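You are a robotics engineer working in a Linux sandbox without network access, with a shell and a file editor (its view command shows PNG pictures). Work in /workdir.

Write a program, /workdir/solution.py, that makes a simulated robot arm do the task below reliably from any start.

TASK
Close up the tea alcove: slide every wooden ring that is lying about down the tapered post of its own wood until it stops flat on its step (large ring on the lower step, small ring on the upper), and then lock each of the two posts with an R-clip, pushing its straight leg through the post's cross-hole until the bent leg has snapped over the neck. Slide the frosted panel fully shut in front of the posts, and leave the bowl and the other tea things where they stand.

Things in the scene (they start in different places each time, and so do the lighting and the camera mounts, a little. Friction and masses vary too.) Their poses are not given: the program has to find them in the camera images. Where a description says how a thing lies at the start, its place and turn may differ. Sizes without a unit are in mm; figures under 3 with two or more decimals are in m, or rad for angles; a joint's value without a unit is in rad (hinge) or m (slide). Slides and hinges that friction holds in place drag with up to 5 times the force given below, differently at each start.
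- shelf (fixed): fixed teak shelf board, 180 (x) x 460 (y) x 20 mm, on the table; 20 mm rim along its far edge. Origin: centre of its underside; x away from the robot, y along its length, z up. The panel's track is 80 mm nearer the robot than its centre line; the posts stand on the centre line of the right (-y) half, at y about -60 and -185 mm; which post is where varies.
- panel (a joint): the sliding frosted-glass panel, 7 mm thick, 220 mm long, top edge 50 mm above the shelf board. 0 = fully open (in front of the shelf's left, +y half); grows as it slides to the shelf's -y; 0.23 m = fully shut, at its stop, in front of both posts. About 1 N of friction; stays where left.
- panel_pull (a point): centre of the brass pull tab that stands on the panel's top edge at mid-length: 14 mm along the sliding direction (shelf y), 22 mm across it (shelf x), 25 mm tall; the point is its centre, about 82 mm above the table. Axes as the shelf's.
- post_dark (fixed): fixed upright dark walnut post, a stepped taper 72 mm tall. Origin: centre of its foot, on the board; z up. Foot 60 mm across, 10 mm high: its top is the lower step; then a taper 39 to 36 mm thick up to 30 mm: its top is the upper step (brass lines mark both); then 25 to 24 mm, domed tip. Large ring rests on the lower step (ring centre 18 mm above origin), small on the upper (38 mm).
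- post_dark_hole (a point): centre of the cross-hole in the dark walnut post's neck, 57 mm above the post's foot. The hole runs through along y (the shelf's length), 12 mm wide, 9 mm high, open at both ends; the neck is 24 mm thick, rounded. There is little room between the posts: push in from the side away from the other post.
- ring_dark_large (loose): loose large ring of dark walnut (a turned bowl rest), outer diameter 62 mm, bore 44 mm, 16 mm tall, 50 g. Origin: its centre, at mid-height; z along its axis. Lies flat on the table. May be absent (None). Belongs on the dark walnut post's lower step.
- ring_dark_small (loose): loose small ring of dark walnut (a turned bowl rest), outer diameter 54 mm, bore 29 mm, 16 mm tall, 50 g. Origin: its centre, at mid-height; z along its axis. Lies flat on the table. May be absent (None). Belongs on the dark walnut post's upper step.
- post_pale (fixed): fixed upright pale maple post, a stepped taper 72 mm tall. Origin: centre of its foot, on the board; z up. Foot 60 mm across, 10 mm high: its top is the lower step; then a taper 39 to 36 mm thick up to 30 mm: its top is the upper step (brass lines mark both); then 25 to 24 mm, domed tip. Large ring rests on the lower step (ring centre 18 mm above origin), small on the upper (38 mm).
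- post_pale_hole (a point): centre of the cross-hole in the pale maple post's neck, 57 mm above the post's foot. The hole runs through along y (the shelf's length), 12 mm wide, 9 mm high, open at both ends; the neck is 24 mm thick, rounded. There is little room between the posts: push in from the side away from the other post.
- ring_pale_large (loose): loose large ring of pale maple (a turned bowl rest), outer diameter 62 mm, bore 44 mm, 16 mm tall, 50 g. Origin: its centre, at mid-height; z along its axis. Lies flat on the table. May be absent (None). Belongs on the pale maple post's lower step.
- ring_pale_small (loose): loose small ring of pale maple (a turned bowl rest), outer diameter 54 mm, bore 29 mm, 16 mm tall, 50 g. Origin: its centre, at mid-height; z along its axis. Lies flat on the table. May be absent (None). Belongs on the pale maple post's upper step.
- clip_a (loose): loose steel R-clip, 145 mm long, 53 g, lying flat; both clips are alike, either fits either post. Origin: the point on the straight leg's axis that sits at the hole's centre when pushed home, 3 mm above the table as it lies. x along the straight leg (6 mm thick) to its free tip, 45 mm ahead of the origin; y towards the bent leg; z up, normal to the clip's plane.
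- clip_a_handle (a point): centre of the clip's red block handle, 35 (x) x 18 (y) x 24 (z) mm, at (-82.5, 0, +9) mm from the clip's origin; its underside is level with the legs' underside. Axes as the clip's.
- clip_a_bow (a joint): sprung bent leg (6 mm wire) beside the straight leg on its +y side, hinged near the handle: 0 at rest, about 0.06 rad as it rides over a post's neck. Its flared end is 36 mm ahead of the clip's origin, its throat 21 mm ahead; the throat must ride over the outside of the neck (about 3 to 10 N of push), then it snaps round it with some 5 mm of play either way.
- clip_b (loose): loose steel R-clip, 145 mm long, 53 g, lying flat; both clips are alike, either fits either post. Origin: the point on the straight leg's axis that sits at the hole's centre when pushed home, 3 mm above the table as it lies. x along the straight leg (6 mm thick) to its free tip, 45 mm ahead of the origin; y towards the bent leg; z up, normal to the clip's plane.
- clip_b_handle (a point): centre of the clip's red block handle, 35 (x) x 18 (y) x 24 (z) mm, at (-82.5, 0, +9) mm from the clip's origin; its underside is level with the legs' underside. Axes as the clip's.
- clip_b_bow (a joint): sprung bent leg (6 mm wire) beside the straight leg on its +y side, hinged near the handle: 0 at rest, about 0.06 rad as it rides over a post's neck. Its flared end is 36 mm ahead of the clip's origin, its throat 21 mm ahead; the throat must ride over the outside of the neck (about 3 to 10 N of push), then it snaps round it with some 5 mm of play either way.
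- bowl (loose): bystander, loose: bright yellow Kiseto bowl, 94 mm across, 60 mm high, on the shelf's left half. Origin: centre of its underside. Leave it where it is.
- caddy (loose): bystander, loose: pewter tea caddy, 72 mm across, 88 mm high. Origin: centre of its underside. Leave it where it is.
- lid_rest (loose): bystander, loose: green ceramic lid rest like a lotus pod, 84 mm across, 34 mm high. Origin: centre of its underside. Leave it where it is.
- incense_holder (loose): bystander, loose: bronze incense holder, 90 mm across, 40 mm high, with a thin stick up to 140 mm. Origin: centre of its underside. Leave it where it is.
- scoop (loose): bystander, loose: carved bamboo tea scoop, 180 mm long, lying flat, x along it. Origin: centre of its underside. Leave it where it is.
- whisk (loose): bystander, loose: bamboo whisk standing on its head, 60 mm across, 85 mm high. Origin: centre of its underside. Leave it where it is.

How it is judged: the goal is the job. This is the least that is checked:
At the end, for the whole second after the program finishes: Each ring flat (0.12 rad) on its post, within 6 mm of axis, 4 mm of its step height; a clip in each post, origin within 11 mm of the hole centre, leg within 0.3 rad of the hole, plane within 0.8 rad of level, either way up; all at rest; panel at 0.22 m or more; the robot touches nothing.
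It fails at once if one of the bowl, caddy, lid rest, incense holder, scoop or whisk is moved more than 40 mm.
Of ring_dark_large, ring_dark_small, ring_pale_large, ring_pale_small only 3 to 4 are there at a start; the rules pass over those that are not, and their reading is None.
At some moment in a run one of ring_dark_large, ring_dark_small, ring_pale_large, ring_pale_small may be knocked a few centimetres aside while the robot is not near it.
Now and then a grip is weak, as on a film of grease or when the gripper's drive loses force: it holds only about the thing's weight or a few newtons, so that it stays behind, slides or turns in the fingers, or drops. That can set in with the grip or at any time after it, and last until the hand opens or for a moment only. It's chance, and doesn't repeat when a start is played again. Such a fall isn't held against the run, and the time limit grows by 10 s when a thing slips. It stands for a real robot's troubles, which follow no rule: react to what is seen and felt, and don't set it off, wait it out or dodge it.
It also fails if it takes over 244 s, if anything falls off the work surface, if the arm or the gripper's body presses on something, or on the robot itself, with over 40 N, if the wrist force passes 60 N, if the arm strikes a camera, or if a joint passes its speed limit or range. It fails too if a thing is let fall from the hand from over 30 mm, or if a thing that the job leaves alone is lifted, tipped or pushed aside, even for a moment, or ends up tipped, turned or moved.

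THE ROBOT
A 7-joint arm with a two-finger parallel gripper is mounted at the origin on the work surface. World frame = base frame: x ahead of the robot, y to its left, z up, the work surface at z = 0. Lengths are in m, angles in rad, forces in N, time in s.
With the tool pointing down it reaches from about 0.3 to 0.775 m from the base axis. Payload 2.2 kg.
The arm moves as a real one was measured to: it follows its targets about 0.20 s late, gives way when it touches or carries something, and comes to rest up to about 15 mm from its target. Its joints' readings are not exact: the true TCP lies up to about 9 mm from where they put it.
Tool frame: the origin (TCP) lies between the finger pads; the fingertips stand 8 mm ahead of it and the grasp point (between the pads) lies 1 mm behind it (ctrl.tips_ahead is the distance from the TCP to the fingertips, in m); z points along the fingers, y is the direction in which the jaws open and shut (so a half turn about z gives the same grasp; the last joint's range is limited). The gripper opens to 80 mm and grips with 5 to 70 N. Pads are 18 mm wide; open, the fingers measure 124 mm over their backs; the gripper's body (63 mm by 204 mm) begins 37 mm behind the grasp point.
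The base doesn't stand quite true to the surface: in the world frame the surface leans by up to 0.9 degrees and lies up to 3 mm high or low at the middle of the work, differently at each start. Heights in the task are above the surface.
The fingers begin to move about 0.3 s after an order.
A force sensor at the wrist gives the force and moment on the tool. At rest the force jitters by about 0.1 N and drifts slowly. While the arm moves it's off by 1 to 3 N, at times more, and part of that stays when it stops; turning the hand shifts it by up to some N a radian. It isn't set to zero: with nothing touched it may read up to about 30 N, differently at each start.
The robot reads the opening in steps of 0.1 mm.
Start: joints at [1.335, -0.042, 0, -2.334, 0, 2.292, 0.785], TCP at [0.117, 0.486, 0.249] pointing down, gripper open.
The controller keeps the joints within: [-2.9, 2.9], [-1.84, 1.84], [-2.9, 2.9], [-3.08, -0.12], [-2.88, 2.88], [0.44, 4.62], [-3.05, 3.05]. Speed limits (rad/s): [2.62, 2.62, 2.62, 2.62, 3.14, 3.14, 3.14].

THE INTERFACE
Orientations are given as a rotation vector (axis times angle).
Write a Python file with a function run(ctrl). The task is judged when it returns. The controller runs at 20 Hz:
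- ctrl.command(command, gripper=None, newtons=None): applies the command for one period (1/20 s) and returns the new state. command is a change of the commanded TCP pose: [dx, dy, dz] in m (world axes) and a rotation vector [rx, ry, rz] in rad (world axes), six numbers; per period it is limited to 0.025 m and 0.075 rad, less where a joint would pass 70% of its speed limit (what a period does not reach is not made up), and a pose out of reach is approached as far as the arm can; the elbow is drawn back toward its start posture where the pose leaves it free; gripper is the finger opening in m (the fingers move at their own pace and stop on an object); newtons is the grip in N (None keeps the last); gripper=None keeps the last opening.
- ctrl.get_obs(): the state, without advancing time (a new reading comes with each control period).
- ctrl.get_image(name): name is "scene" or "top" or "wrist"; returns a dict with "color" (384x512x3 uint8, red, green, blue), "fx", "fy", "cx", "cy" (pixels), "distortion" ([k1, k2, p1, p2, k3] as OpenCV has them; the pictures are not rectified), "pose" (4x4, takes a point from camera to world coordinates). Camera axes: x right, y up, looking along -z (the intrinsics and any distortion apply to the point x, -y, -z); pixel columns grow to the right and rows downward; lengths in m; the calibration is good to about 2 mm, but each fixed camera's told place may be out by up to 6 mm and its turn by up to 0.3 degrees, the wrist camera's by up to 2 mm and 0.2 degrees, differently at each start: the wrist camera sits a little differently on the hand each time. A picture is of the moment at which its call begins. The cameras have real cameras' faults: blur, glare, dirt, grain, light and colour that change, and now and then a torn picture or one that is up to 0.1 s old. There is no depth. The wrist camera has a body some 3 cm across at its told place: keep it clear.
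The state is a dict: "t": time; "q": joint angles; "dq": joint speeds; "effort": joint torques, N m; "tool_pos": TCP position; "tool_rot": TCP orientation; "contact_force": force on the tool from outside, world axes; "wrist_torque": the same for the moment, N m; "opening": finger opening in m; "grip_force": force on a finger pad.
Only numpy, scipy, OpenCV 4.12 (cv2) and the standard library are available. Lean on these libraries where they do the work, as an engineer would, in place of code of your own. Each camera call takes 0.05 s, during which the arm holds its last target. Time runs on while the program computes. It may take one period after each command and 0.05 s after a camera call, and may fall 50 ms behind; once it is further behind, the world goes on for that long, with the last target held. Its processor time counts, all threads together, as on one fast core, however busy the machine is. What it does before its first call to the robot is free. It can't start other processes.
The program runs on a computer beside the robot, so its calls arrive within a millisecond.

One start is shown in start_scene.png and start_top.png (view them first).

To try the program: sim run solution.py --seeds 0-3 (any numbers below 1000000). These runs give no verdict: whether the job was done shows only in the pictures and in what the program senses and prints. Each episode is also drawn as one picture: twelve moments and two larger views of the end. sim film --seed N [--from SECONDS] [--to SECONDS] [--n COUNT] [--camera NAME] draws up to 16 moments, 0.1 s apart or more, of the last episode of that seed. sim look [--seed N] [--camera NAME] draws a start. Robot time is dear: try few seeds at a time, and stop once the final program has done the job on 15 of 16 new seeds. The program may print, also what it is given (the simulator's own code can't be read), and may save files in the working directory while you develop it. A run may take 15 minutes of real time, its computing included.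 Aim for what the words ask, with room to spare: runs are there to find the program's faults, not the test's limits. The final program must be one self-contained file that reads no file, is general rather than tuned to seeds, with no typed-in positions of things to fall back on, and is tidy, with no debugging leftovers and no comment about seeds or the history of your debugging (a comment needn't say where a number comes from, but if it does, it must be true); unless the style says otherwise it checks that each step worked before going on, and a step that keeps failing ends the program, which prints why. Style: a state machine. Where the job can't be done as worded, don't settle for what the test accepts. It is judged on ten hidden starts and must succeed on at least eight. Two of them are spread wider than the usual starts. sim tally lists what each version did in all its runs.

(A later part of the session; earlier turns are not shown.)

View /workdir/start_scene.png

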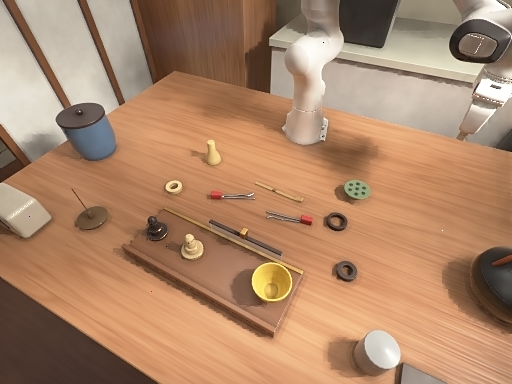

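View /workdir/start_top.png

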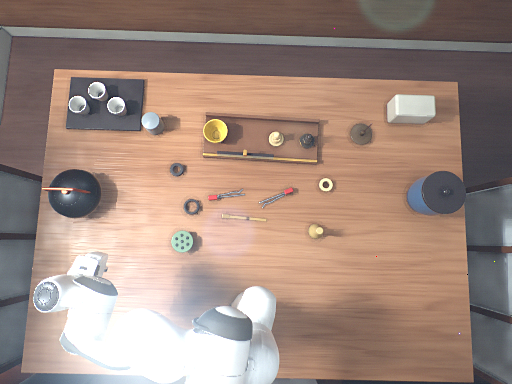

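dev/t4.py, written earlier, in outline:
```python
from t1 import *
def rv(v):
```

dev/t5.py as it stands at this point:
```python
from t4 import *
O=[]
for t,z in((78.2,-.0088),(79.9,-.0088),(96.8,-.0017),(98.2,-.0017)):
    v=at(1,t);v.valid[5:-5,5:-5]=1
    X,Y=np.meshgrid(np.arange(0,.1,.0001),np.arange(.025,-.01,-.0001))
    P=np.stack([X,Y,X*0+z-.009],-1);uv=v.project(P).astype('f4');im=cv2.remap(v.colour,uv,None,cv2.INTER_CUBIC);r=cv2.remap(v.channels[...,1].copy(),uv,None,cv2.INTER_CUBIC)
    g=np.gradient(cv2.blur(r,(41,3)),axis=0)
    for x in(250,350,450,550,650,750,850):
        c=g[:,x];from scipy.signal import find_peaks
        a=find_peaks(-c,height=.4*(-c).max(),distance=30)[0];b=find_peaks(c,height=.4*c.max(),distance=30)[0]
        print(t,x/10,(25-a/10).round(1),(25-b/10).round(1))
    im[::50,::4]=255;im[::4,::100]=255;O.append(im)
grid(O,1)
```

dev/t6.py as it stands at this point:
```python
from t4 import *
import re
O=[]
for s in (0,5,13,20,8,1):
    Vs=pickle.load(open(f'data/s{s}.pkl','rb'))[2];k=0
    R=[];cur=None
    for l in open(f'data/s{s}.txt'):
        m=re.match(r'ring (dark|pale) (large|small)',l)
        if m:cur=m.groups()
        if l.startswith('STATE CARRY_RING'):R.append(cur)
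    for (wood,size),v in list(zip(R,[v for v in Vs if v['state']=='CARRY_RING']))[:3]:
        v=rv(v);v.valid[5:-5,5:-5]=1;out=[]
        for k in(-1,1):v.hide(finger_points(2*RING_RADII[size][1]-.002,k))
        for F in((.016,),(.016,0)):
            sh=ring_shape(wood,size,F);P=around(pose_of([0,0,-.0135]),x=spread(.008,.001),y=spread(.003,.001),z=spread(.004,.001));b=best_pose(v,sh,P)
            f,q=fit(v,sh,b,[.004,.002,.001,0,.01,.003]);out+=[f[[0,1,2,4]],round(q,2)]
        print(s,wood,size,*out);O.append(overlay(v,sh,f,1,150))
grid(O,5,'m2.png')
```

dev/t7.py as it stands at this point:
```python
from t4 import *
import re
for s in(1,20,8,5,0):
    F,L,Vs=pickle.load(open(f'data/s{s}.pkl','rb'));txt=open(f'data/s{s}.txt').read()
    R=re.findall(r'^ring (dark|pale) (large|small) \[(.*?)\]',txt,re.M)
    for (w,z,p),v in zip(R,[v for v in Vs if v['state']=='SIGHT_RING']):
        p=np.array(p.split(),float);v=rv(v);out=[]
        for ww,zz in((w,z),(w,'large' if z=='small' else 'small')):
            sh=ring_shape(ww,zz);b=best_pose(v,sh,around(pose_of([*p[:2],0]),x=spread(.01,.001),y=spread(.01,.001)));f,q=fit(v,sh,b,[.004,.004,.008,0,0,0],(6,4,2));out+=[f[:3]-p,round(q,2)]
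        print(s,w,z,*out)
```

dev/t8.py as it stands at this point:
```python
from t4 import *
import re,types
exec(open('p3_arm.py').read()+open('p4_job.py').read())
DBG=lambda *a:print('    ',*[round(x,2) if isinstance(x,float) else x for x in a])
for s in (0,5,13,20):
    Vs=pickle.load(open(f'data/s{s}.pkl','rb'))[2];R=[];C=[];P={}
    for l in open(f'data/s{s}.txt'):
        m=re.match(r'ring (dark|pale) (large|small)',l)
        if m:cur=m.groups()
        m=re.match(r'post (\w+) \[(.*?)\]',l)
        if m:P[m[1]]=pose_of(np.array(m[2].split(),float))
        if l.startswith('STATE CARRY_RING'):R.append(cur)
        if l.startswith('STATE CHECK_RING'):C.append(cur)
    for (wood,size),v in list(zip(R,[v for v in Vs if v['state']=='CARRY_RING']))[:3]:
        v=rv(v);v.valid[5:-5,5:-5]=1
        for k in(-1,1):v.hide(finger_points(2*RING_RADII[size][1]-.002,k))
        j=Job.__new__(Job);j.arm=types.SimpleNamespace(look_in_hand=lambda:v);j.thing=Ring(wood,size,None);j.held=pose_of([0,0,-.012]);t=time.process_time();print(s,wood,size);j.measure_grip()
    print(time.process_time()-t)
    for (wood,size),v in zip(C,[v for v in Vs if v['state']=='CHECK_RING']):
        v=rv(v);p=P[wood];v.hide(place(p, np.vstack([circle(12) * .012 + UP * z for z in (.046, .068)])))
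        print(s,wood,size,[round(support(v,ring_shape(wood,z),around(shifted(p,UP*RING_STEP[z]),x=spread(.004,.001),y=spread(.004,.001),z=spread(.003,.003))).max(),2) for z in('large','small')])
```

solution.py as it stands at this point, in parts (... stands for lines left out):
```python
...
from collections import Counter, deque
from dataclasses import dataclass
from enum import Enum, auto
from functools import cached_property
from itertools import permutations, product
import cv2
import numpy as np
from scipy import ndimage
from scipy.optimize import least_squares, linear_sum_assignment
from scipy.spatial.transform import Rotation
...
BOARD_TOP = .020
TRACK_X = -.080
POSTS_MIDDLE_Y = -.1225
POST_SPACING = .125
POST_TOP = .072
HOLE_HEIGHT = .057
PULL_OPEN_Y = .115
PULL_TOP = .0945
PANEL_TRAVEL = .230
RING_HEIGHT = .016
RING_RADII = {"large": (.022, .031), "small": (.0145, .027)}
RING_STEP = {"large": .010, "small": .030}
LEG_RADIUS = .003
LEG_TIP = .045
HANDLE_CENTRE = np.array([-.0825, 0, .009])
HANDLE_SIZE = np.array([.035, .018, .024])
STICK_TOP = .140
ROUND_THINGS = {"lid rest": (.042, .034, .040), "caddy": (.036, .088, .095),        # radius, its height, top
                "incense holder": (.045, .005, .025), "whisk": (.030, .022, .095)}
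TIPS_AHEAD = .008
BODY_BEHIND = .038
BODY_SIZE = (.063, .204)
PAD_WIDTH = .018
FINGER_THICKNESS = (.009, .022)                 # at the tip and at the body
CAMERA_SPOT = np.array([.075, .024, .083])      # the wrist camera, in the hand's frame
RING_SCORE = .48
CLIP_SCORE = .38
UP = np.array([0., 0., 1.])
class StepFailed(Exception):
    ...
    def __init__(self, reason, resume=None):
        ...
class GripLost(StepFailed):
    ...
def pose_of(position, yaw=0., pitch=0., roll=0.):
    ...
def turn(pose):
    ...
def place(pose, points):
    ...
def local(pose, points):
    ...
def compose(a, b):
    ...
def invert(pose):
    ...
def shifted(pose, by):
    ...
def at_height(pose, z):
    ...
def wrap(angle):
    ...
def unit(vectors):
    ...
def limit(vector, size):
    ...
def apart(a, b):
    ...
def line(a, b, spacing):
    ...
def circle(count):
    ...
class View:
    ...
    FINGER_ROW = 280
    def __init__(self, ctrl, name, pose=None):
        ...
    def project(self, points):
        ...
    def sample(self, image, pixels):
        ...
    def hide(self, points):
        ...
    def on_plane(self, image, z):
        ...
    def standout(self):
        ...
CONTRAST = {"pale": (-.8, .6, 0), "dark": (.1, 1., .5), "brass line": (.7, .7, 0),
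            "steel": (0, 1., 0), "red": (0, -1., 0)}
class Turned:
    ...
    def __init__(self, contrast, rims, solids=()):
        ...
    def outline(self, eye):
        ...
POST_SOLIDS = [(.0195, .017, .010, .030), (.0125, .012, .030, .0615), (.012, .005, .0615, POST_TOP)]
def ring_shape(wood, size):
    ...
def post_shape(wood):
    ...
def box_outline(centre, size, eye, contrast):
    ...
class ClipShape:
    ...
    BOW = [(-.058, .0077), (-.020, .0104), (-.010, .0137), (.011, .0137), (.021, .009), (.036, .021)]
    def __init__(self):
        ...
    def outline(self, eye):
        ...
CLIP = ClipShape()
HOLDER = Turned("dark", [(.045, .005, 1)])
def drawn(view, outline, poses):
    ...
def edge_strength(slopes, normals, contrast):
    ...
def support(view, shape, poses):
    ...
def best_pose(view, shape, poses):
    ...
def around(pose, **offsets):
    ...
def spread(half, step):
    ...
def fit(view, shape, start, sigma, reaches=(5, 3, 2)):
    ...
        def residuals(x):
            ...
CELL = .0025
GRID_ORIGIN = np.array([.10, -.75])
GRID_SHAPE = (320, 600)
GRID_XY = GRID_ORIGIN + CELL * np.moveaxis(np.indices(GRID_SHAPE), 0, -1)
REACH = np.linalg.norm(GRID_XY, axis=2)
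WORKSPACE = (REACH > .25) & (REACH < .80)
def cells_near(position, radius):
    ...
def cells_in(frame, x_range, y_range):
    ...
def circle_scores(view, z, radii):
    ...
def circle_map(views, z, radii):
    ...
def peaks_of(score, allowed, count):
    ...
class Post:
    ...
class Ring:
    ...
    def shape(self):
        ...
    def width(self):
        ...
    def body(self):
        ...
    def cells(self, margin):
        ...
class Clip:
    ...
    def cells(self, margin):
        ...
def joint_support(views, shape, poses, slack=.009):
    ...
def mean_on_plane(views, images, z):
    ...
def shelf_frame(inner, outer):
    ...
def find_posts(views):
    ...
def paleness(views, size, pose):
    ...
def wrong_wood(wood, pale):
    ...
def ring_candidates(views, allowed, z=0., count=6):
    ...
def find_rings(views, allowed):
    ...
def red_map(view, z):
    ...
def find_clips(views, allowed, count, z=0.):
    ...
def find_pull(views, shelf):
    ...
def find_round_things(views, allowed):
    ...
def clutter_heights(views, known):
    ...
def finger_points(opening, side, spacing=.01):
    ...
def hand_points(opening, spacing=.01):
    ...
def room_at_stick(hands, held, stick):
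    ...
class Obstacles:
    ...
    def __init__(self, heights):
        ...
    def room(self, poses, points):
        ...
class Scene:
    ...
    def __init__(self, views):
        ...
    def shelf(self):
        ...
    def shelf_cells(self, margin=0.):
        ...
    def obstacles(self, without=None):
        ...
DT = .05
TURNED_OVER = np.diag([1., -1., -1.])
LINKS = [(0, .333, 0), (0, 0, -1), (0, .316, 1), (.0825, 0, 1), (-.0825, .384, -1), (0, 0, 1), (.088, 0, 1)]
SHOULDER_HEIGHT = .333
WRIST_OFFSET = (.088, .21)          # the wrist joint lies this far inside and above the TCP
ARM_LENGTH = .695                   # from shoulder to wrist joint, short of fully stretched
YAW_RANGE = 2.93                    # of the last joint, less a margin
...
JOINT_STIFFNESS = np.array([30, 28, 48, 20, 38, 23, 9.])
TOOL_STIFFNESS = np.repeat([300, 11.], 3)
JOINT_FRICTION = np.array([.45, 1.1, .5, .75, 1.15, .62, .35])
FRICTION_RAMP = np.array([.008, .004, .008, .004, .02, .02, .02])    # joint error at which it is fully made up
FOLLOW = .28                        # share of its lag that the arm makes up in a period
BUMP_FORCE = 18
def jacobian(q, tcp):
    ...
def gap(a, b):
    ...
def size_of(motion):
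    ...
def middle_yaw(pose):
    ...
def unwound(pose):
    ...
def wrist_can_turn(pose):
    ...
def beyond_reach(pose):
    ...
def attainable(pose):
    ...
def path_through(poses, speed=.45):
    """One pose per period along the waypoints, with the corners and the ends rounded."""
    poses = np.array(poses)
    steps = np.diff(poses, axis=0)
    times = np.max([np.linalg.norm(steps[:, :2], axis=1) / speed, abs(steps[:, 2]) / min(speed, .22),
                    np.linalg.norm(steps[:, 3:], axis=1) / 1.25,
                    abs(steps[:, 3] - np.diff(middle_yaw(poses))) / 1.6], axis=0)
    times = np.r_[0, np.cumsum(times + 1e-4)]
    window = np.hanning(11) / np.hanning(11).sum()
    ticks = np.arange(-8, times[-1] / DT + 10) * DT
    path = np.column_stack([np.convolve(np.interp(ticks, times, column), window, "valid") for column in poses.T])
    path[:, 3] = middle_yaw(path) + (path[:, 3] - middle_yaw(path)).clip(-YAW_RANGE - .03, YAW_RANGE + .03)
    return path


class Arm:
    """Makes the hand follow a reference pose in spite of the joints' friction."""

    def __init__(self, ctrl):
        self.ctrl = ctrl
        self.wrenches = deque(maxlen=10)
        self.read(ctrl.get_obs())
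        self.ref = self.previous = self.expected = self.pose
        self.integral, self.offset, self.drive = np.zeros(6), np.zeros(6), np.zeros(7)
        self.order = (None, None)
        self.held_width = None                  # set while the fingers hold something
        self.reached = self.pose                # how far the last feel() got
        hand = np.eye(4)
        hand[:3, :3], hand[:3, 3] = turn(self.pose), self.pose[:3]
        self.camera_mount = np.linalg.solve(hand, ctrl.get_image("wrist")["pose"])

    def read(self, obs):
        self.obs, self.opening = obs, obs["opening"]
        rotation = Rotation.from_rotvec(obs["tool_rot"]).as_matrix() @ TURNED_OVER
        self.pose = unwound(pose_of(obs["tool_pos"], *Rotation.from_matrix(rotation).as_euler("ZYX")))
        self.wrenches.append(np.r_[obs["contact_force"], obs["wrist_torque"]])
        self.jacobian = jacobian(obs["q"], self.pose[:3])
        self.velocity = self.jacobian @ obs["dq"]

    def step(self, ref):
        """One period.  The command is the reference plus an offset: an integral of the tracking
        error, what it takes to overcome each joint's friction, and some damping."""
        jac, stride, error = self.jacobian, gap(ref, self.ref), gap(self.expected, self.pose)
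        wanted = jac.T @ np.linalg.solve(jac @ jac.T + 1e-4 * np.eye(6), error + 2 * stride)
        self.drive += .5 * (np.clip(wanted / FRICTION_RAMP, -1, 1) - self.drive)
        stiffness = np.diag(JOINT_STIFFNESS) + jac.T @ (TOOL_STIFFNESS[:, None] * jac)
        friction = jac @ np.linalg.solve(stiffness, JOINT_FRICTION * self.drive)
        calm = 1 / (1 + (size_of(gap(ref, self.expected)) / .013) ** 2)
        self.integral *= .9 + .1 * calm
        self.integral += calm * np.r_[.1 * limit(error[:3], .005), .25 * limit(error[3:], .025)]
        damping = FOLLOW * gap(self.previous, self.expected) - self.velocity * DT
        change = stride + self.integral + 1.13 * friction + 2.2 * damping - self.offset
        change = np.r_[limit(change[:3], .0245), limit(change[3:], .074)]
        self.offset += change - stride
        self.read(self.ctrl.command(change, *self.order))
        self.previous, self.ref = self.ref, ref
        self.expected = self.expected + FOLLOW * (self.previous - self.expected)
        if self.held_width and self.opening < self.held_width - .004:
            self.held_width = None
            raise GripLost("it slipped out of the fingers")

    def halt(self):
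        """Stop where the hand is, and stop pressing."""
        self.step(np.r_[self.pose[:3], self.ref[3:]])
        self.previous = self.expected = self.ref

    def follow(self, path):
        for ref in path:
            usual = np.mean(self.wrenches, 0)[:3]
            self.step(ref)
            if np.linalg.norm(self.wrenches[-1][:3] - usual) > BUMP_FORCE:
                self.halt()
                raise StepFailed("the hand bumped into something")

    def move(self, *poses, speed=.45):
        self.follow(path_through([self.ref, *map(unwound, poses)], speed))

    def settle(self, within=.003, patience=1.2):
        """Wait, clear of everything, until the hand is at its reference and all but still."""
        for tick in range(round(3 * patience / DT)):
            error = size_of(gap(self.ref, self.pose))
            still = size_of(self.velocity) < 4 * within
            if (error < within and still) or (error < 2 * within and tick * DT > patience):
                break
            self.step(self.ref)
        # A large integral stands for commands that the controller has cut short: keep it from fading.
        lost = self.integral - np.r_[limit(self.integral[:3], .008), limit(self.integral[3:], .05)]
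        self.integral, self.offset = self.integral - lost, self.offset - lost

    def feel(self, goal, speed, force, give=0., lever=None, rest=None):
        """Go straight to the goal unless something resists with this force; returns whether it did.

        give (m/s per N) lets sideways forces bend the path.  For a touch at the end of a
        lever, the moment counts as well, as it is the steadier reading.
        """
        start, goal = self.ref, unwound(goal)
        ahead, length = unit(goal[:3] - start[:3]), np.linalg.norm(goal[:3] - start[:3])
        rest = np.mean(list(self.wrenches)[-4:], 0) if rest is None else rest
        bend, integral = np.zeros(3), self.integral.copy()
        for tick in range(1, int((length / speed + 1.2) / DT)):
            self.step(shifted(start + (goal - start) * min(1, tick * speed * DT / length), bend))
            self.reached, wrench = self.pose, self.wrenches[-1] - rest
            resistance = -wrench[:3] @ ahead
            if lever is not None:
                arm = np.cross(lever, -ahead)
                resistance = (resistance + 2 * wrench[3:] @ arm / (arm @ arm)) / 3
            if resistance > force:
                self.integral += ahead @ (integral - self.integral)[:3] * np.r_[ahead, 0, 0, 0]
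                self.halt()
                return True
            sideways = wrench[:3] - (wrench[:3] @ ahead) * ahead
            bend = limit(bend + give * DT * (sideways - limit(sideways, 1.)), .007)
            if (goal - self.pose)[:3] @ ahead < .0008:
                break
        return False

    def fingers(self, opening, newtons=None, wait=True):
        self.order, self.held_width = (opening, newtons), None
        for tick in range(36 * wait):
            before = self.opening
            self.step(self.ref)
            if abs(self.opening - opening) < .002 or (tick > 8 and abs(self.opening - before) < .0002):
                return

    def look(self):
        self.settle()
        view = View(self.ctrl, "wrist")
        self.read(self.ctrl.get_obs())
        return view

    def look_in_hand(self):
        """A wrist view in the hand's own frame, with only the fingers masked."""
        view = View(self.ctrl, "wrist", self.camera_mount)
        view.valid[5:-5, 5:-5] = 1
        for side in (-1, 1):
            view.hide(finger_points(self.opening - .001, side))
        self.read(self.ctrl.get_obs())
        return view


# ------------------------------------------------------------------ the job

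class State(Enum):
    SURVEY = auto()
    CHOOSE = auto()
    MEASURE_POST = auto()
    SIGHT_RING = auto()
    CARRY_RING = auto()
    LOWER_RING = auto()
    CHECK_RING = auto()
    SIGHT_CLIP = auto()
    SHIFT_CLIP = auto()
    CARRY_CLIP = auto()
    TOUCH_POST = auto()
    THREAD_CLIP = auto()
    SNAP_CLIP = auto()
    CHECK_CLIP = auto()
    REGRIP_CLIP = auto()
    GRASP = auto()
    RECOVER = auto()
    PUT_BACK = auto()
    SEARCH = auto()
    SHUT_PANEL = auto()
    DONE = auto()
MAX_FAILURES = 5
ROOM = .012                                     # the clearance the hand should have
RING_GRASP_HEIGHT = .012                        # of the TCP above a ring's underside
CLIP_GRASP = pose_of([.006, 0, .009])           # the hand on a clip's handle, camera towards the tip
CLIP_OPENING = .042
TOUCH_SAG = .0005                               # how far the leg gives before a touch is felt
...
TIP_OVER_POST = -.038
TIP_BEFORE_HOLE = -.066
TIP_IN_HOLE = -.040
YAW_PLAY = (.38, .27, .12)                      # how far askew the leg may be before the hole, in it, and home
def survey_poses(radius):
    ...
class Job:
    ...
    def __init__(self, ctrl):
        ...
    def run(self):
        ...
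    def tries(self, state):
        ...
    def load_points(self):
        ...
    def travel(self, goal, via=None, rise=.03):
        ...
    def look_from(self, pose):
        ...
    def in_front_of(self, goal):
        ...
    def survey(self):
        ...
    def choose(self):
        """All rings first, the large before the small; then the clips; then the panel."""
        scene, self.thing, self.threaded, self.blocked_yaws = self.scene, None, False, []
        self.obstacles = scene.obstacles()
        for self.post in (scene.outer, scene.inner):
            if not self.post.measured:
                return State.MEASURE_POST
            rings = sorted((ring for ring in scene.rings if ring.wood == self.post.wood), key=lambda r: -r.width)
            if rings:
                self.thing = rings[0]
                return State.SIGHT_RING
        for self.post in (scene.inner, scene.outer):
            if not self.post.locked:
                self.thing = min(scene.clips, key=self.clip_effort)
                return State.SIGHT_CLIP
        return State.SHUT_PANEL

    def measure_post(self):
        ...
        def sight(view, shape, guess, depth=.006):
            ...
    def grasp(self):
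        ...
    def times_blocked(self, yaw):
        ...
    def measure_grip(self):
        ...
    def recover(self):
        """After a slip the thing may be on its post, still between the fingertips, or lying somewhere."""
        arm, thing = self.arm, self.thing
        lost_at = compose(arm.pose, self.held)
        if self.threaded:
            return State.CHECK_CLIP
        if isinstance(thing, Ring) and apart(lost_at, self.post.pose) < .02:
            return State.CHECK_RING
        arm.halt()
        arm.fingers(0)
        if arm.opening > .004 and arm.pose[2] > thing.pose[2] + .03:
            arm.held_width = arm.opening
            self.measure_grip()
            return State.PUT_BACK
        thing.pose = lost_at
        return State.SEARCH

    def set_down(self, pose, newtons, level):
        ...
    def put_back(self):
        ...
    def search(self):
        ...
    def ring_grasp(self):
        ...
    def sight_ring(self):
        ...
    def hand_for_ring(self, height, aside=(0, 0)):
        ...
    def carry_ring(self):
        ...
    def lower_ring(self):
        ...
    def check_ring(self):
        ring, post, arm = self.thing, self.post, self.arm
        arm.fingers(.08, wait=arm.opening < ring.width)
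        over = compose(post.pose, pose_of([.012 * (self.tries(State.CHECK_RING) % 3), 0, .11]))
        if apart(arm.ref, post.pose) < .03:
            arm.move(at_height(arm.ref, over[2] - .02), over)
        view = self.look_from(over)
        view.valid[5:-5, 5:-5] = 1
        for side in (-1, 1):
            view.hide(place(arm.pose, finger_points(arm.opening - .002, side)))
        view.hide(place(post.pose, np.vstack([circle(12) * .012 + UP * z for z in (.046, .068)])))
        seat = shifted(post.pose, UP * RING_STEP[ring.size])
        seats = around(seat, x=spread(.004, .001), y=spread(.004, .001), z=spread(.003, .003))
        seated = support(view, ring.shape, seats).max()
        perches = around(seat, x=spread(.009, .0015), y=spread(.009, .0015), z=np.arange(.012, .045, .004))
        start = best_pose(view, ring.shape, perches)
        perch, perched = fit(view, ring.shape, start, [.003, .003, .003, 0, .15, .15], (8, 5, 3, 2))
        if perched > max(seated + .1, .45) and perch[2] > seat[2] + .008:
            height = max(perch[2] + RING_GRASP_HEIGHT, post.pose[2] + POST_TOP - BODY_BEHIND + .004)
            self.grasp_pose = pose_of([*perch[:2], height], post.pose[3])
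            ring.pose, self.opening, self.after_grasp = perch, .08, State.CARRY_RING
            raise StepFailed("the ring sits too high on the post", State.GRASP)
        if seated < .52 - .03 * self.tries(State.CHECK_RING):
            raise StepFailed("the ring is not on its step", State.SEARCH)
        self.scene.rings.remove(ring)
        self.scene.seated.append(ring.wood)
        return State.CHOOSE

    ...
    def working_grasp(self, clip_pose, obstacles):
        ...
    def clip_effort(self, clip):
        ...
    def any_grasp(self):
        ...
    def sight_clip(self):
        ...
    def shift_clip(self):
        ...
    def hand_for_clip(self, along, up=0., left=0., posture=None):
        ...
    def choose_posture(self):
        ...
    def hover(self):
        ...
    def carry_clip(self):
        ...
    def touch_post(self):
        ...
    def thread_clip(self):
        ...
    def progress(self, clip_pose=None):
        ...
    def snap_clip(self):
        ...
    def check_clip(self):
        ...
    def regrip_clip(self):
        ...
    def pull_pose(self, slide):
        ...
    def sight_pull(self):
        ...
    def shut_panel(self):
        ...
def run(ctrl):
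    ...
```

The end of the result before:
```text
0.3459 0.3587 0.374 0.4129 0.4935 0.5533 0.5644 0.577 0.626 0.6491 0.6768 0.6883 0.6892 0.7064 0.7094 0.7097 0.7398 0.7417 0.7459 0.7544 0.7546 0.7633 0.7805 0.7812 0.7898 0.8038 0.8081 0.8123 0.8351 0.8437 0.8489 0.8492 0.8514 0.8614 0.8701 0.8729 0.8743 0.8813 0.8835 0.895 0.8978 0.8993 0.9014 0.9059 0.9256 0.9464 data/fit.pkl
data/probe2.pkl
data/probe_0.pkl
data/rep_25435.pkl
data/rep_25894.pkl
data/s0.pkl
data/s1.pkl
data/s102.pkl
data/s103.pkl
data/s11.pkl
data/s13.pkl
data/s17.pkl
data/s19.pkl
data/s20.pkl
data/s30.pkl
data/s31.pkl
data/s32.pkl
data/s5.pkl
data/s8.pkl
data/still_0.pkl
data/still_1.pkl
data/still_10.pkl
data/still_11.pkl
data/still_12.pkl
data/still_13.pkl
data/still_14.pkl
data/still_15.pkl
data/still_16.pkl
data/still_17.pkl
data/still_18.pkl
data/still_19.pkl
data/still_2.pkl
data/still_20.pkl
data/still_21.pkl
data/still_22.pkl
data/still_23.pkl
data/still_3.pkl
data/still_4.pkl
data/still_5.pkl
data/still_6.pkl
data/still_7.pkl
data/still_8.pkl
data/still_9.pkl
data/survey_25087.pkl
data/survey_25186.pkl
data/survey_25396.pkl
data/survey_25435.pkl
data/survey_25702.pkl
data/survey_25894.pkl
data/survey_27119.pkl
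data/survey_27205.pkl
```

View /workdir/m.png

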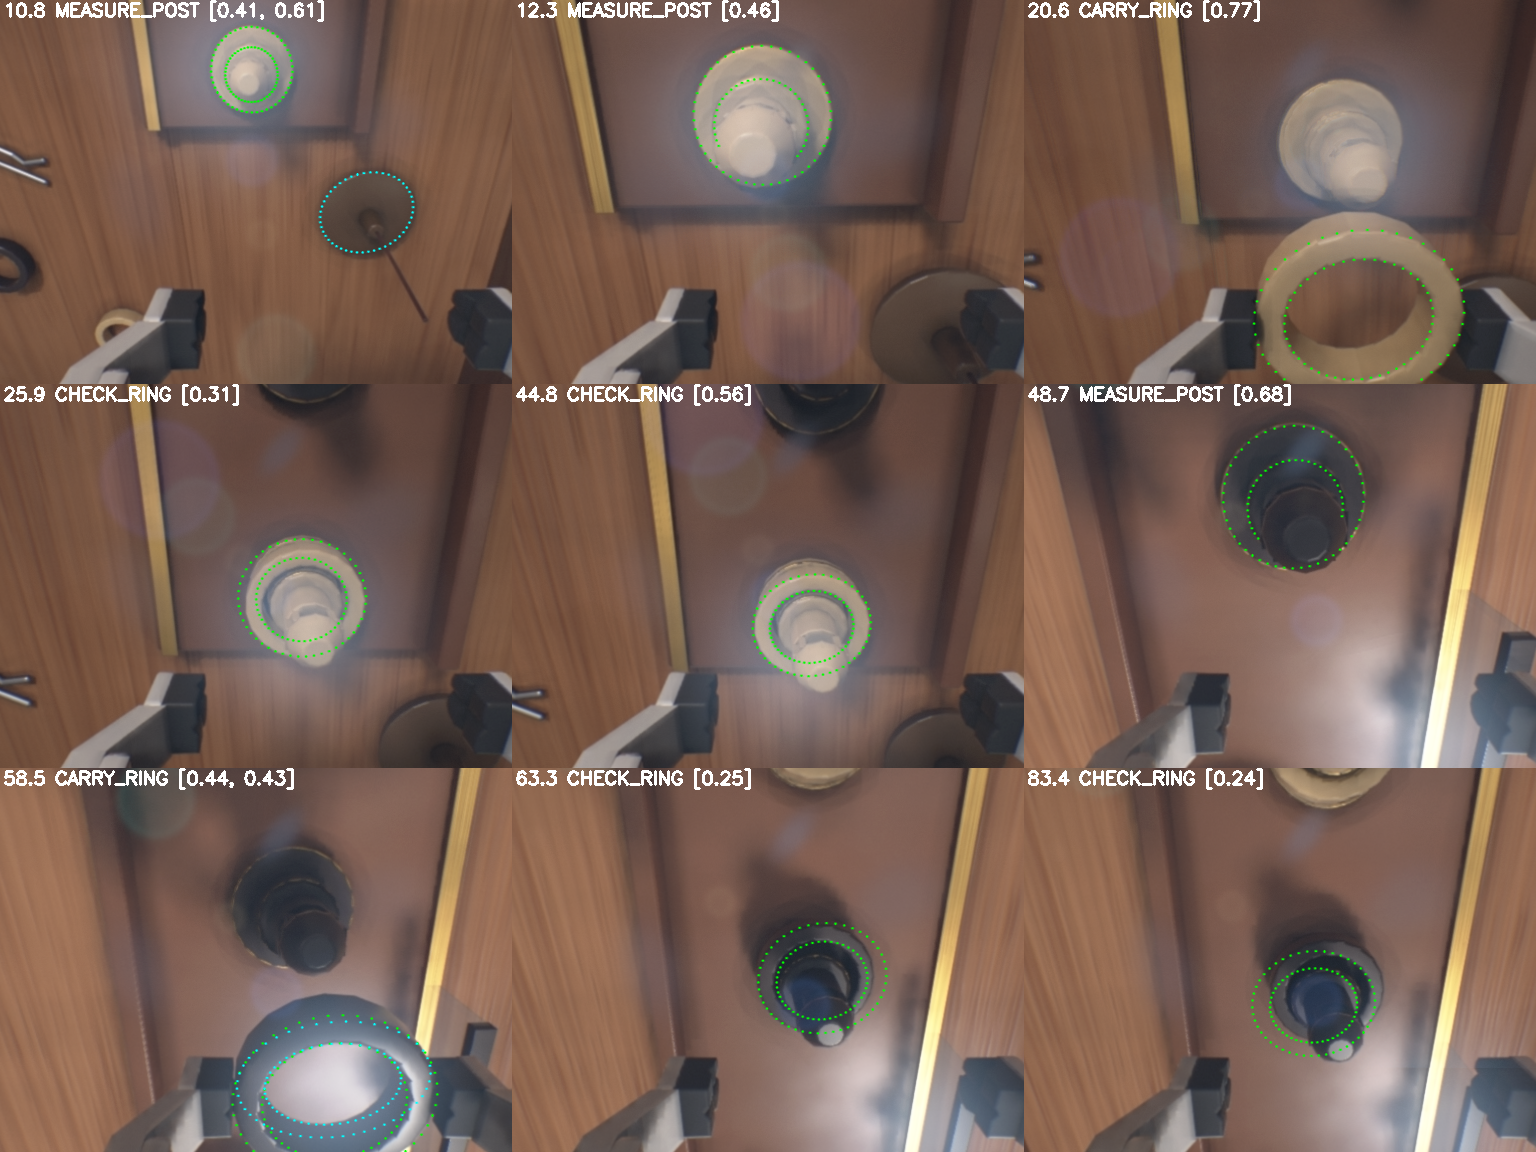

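```bash
cd /workdir/dev; export OMP_NUM_THREADS=1 OPENBLAS_NUM_THREADS=1; cat > t5.py <<'P'
from t4 import *
import re
def nums(s):return np.array([float(x) for x in re.findall(r'-?\d+\.?\d*(?:e-?\d+)?',s)])
D=[]
for s in (0,1,5,8,11,13,17,19,20,30,31,32,102,103):
    F,L,V=pickle.load(open(f'data/s{s}.pkl','rb'));T=np.array([l[0] for l in L])
    lines=open(f'data/s{s}.txt').read().split('\n');posts={};t=0;cur=None;on=set()
    def view(t,state,post,last=False):
        vs=[v for v in V if v['state']==state and t<=v['t']<t+7]
        v=vs[-1 if last else 0];w=rv(v);l=L[np.argmin(abs(T-v['t']))]
        w.valid[5:-5,5:-5]=1
        for side in(-1,1):w.hide(place(l[3],finger_points(l[6]-.002,side)))
        w.hide(place(post,np.vstack([circle(12)*.012+UP*z for z in(.046,.068)])));return w
    for i,l in enumerate(lines):
        if l.startswith('STATE'):t=float(l.split()[2])
        m=re.match(r'post (\w+) \[(.*?)\]',l)
        if m:
            posts[m[1]]=pose_of(nums(m[2]))
            if not any(w==m[1] for w,_ in on):
              for size in RING_RADII:D.append((s,t,m[1],size,0,posts[m[1]],view(t,'MEASURE_POST',posts[m[1]],True),'bare'))
        m=re.match(r'ring (dark|pale) (\w+)',l)
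        if m:cur=m[1],m[2]
        if l.startswith('seated'):
            ok=not(s==31 and 'not on its step' in lines[i+1]);v=view(t,'CHECK_RING',posts[cur[0]])
            D.append((s,t,*cur,int(ok),posts[cur[0]],v,'chk'))
            if ok:on.add(cur)
            if cur[1]=='large':D.append((s,t,cur[0],'small',0,posts[cur[0]],v,'nosmall'))
def score(d,co,ci,zr=.006):
    s,t,wood,size,ok,post,v,_=d
    sh=ring_shape(wood,size);o=sh.outline
    class S:
        def outline(self,eye):
            p,tn,out,c=o(eye);c=c.astype(float);c[:48]=co;c[48:]=ci;return p,tn,out,c
    return support(v,S(),around(shifted(post,UP*RING_STEP[size]),x=spread(.004,.001),y=spread(.004,.001),z=spread(zr,.003))).max()
if __name__=='__main__':
  for wood,cs in (('dark',[((.1,1,.5),)*2,((.1,1,.5),(-1,0,0)),((0,.5,1),(-1,0,0)),((0,.5,1),(0,0,1)),((0,0,1),(-.5,0,.5))]),('pale',[((-.8,.6,0),)*2,((-.8,.6,0),(-1,0,0))])):
   for size in RING_RADII:
    for co,ci in cs:
      r=[(round(score(d,co,ci),2),d[4],d[7]) for d in D if d[2:4]==(wood,size)]
      print(wood,size,co,ci,'pos',sorted(a for a,b,_ in r if b)[:6],'neg',[(a,k) for a,b,k in sorted(r,reverse=True) if not b][:4])
P
python3 t5.py
```

```text
dark large (0.1, 1, 0.5) (0.1, 1, 0.5) pos [0.4, 0.4, 0.62, 0.68, 0.69, 0.71] neg [(0.5, 'bare'), (0.47, 'bare'), (0.47, 'bare'), (0.45, 'bare')]
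dark large (0.1, 1, 0.5) (-1, 0, 0) pos [0.75, 0.8, 0.81, 0.82, 0.85, 0.86] neg [(0.43, 'bare'), (0.41, 'bare'), (0.38, 'bare'), (0.36, 'bare')]
dark large (0, 0.5, 1) (-1, 0, 0) pos [0.73, 0.77, 0.78, 0.78, 0.81, 0.82] neg [(0.45, 'bare'), (0.45, 'bare'), (0.41, 'bare'), (0.4, 'bare')]
dark large (0, 0.5, 1) (0, 0, 1) pos [0.74, 0.77, 0.8, 0.81, 0.83, 0.83] neg [(0.54, 'bare'), (0.52, 'bare'), (0.51, 'bare'), (0.51, 'bare')]
dark large (0, 0, 1) (-0.5, 0, 0.5) pos [0.6, 0.65, 0.65, 0.68, 0.69, 0.71] neg [(0.45, 'bare'), (0.45, 'bare'), (0.45, 'bare'), (0.44, 'bare')]
dark small (0.1, 1, 0.5) (0.1, 1, 0.5) pos [0.56, 0.56, 0.65, 0.68, 0.72, 0.73] neg [(0.62, 'nosmall'), (0.6, 'nosmall'), (0.56, 'nosmall'), (0.54, 'nosmall')]
dark small (0.1, 1, 0.5) (-1, 0, 0) pos [0.61, 0.62, 0.63, 0.7, 0.7, 0.71] neg [(0.65, 'nosmall'), (0.61, 'nosmall'), (0.6, 'nosmall'), (0.58, 'nosmall')]
dark small (0, 0.5, 1) (-1, 0, 0) pos [0.61, 0.65, 0.68, 0.68, 0.68, 0.7] neg [(0.64, 'nosmall'), (0.61, 'nosmall'), (0.56, 'nosmall'), (0.56, 'nosmall')]
dark small (0, 0.5, 1) (0, 0, 1) pos [0.65, 0.73, 0.74, 0.75, 0.76, 0.78] neg [(0.69, 'nosmall'), (0.68, 'nosmall'), (0.65, 'nosmall'), (0.59, 'nosmall')]
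dark small (0, 0, 1) (-0.5, 0, 0.5) pos [0.58, 0.59, 0.64, 0.66, 0.68, 0.7] neg [(0.56, 'nosmall'), (0.54, 'nosmall'), (0.5, 'bare'), (0.49, 'nosmall')]
pale large (-0.8, 0.6, 0) (-0.8, 0.6, 0) pos [0.5, 0.57, 0.84, 0.84, 0.88, 0.88] neg [(0.31, 'bare'), (0.29, 'bare'), (0.29, 'bare'), (0.28, 'bare')]
pale large (-0.8, 0.6, 0) (-1, 0, 0) pos [0.7, 0.75, 0.84, 0.84, 0.87, 0.87] neg [(0.29, 'bare'), (0.28, 'bare'), (0.27, 'bare'), (0.26, 'bare')]
pale small (-0.8, 0.6, 0) (-0.8, 0.6, 0) pos [0.67, 0.68, 0.69, 0.73, 0.77, 0.77] neg [(0.34, 'nosmall'), (0.34, 'bare'), (0.31, 'nosmall'), (0.29, 'bare')]
pale small (-0.8, 0.6, 0) (-1, 0, 0) pos [0.66, 0.67, 0.72, 0.74, 0.76, 0.77] neg [(0.36, 'nosmall'), (0.35, 'bare'), (0.32, 'nosmall'), (0.29, 'nosmall')]
```

```bash
cd /workdir/dev; export OMP_NUM_THREADS=1 OPENBLAS_NUM_THREADS=1; cat > t6.py <<'P'
from t5 import *
for wood,co in(('dark',(.1,1,.5)),('pale',(-.8,.6,0))):
 for zr in(.003,.006):
  r=[]
  for d in D:
    if d[2:4]==(wood,'small'):
        e=list(d);e[3]='large'
        r.append((d[4],d[7],round(score(d,co,(-1,0,0),zr),2),round(score(e,co,(-1,0,0),zr),2)))
  print(wood,zr);print(' pos',[x[2:] for x in r if x[0]]);print(' neg',[x[2:] for x in r if x[1]=='nosmall']);print(' bare',[x[2:] for x in r if x[1]=='bare'])
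  print(' large pos',sorted(round(score(d,co,(-1,0,0),zr),2) for d in D if d[2:5]==(wood,'large',1))[:5])
P
python3 t6.py
```

```text
dark 0.003
 pos [(0.7, 0.31), (0.7, 0.4), (0.84, 0.38), (0.61, 0.45), (0.85, 0.53), (0.86, 0.38), (0.62, 0.27), (0.63, 0.38), (0.71, 0.42), (0.73, 0.51)]
 neg [(0.34, 0.82), (0.48, 0.87), (0.43, 0.88), (0.39, 0.88), (0.64, 0.8), (0.31, 0.86), (0.38, 0.92), (0.3, 0.81), (0.36, 0.75), (0.43, 0.87), (0.36, 0.85), (0.36, 0.86), (0.44, 0.86)]
 bare [(0.36, 0.29), (0.28, 0.31), (0.32, 0.42), (0.35, 0.34), (0.29, 0.32), (0.3, 0.41), (0.29, 0.32), (0.29, 0.28), (0.27, 0.36), (0.29, 0.25), (0.3, 0.31), (0.33, 0.3), (0.28, 0.33), (0.35, 0.34)]
 large pos [0.75, 0.8, 0.81, 0.82, 0.85]
dark 0.006
 pos [(0.7, 0.31), (0.7, 0.4), (0.84, 0.4), (0.61, 0.46), (0.87, 0.53), (0.91, 0.38), (0.62, 0.28), (0.63, 0.38), (0.71, 0.44), (0.73, 0.52)]
 neg [(0.38, 0.82), (0.6, 0.87), (0.49, 0.88), (0.41, 0.88), (0.65, 0.8), (0.47, 0.86), (0.43, 0.92), (0.31, 0.81), (0.48, 0.75), (0.61, 0.87), (0.38, 0.85), (0.36, 0.86), (0.58, 0.86)]
 bare [(0.39, 0.31), (0.3, 0.36), (0.34, 0.43), (0.39, 0.38), (0.35, 0.32), (0.34, 0.41), (0.31, 0.33), (0.33, 0.3), (0.36, 0.36), (0.29, 0.25), (0.34, 0.31), (0.36, 0.3), (0.3, 0.33), (0.42, 0.34)]
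 large pos [0.75, 0.8, 0.81, 0.82, 0.85]
pale 0.003
 pos [(0.76, 0.31), (0.66, 0.25), (0.74, 0.31), (0.79, 0.33), (0.87, 0.25), (0.77, 0.22), (0.79, 0.26), (0.76, 0.27), (0.67, 0.33), (0.72, 0.31)]
 neg [(0.12, 0.88), (0.29, 0.87), (0.15, 0.9), (0.18, 0.9), (0.17, 0.89), (0.27, 0.87), (0.13, 0.84), (0.17, 0.84), (0.15, 0.89), (0.26, 0.7), (0.24, 0.75), (0.17, 0.93)]
 bare [(0.15, 0.17), (0.14, 0.21), (0.17, 0.16), (0.27, 0.23), (0.25, 0.28), (0.24, 0.23), (0.23, 0.22), (0.16, 0.14), (0.16, 0.18), (0.18, 0.2), (0.08, 0.06), (0.16, 0.15), (0.16, 0.16), (0.18, 0.17), (0.15, 0.16), (0.18, 0.18), (0.24, 0.24), (0.24, 0.27)]
 large pos [0.7, 0.75, 0.84, 0.84, 0.87]
pale 0.006
 pos [(0.76, 0.31), (0.66, 0.28), (0.74, 0.31), (0.79, 0.33), (0.87, 0.26), (0.77, 0.26), (0.8, 0.33), (0.78, 0.28), (0.67, 0.33), (0.72, 0.33)]
 neg [(0.12, 0.88), (0.32, 0.87), (0.36, 0.9), (0.18, 0.9), (0.17, 0.89), (0.29, 0.87), (0.14, 0.84), (0.17, 0.84), (0.15, 0.89), (0.26, 0.7), (0.24, 0.75), (0.29, 0.93)]
 bare [(0.17, 0.23), (0.19, 0.23), (0.18, 0.16), (0.27, 0.26), (0.28, 0.28), (0.26, 0.27), (0.26, 0.26), (0.18, 0.15), (0.24, 0.23), (0.26, 0.25), (0.08, 0.12), (0.21, 0.23), (0.21, 0.25), (0.21, 0.24), (0.2, 0.24), (0.22, 0.21), (0.25, 0.25), (0.35, 0.29)]
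 large pos [0.7, 0.75, 0.84, 0.84, 0.87]
```

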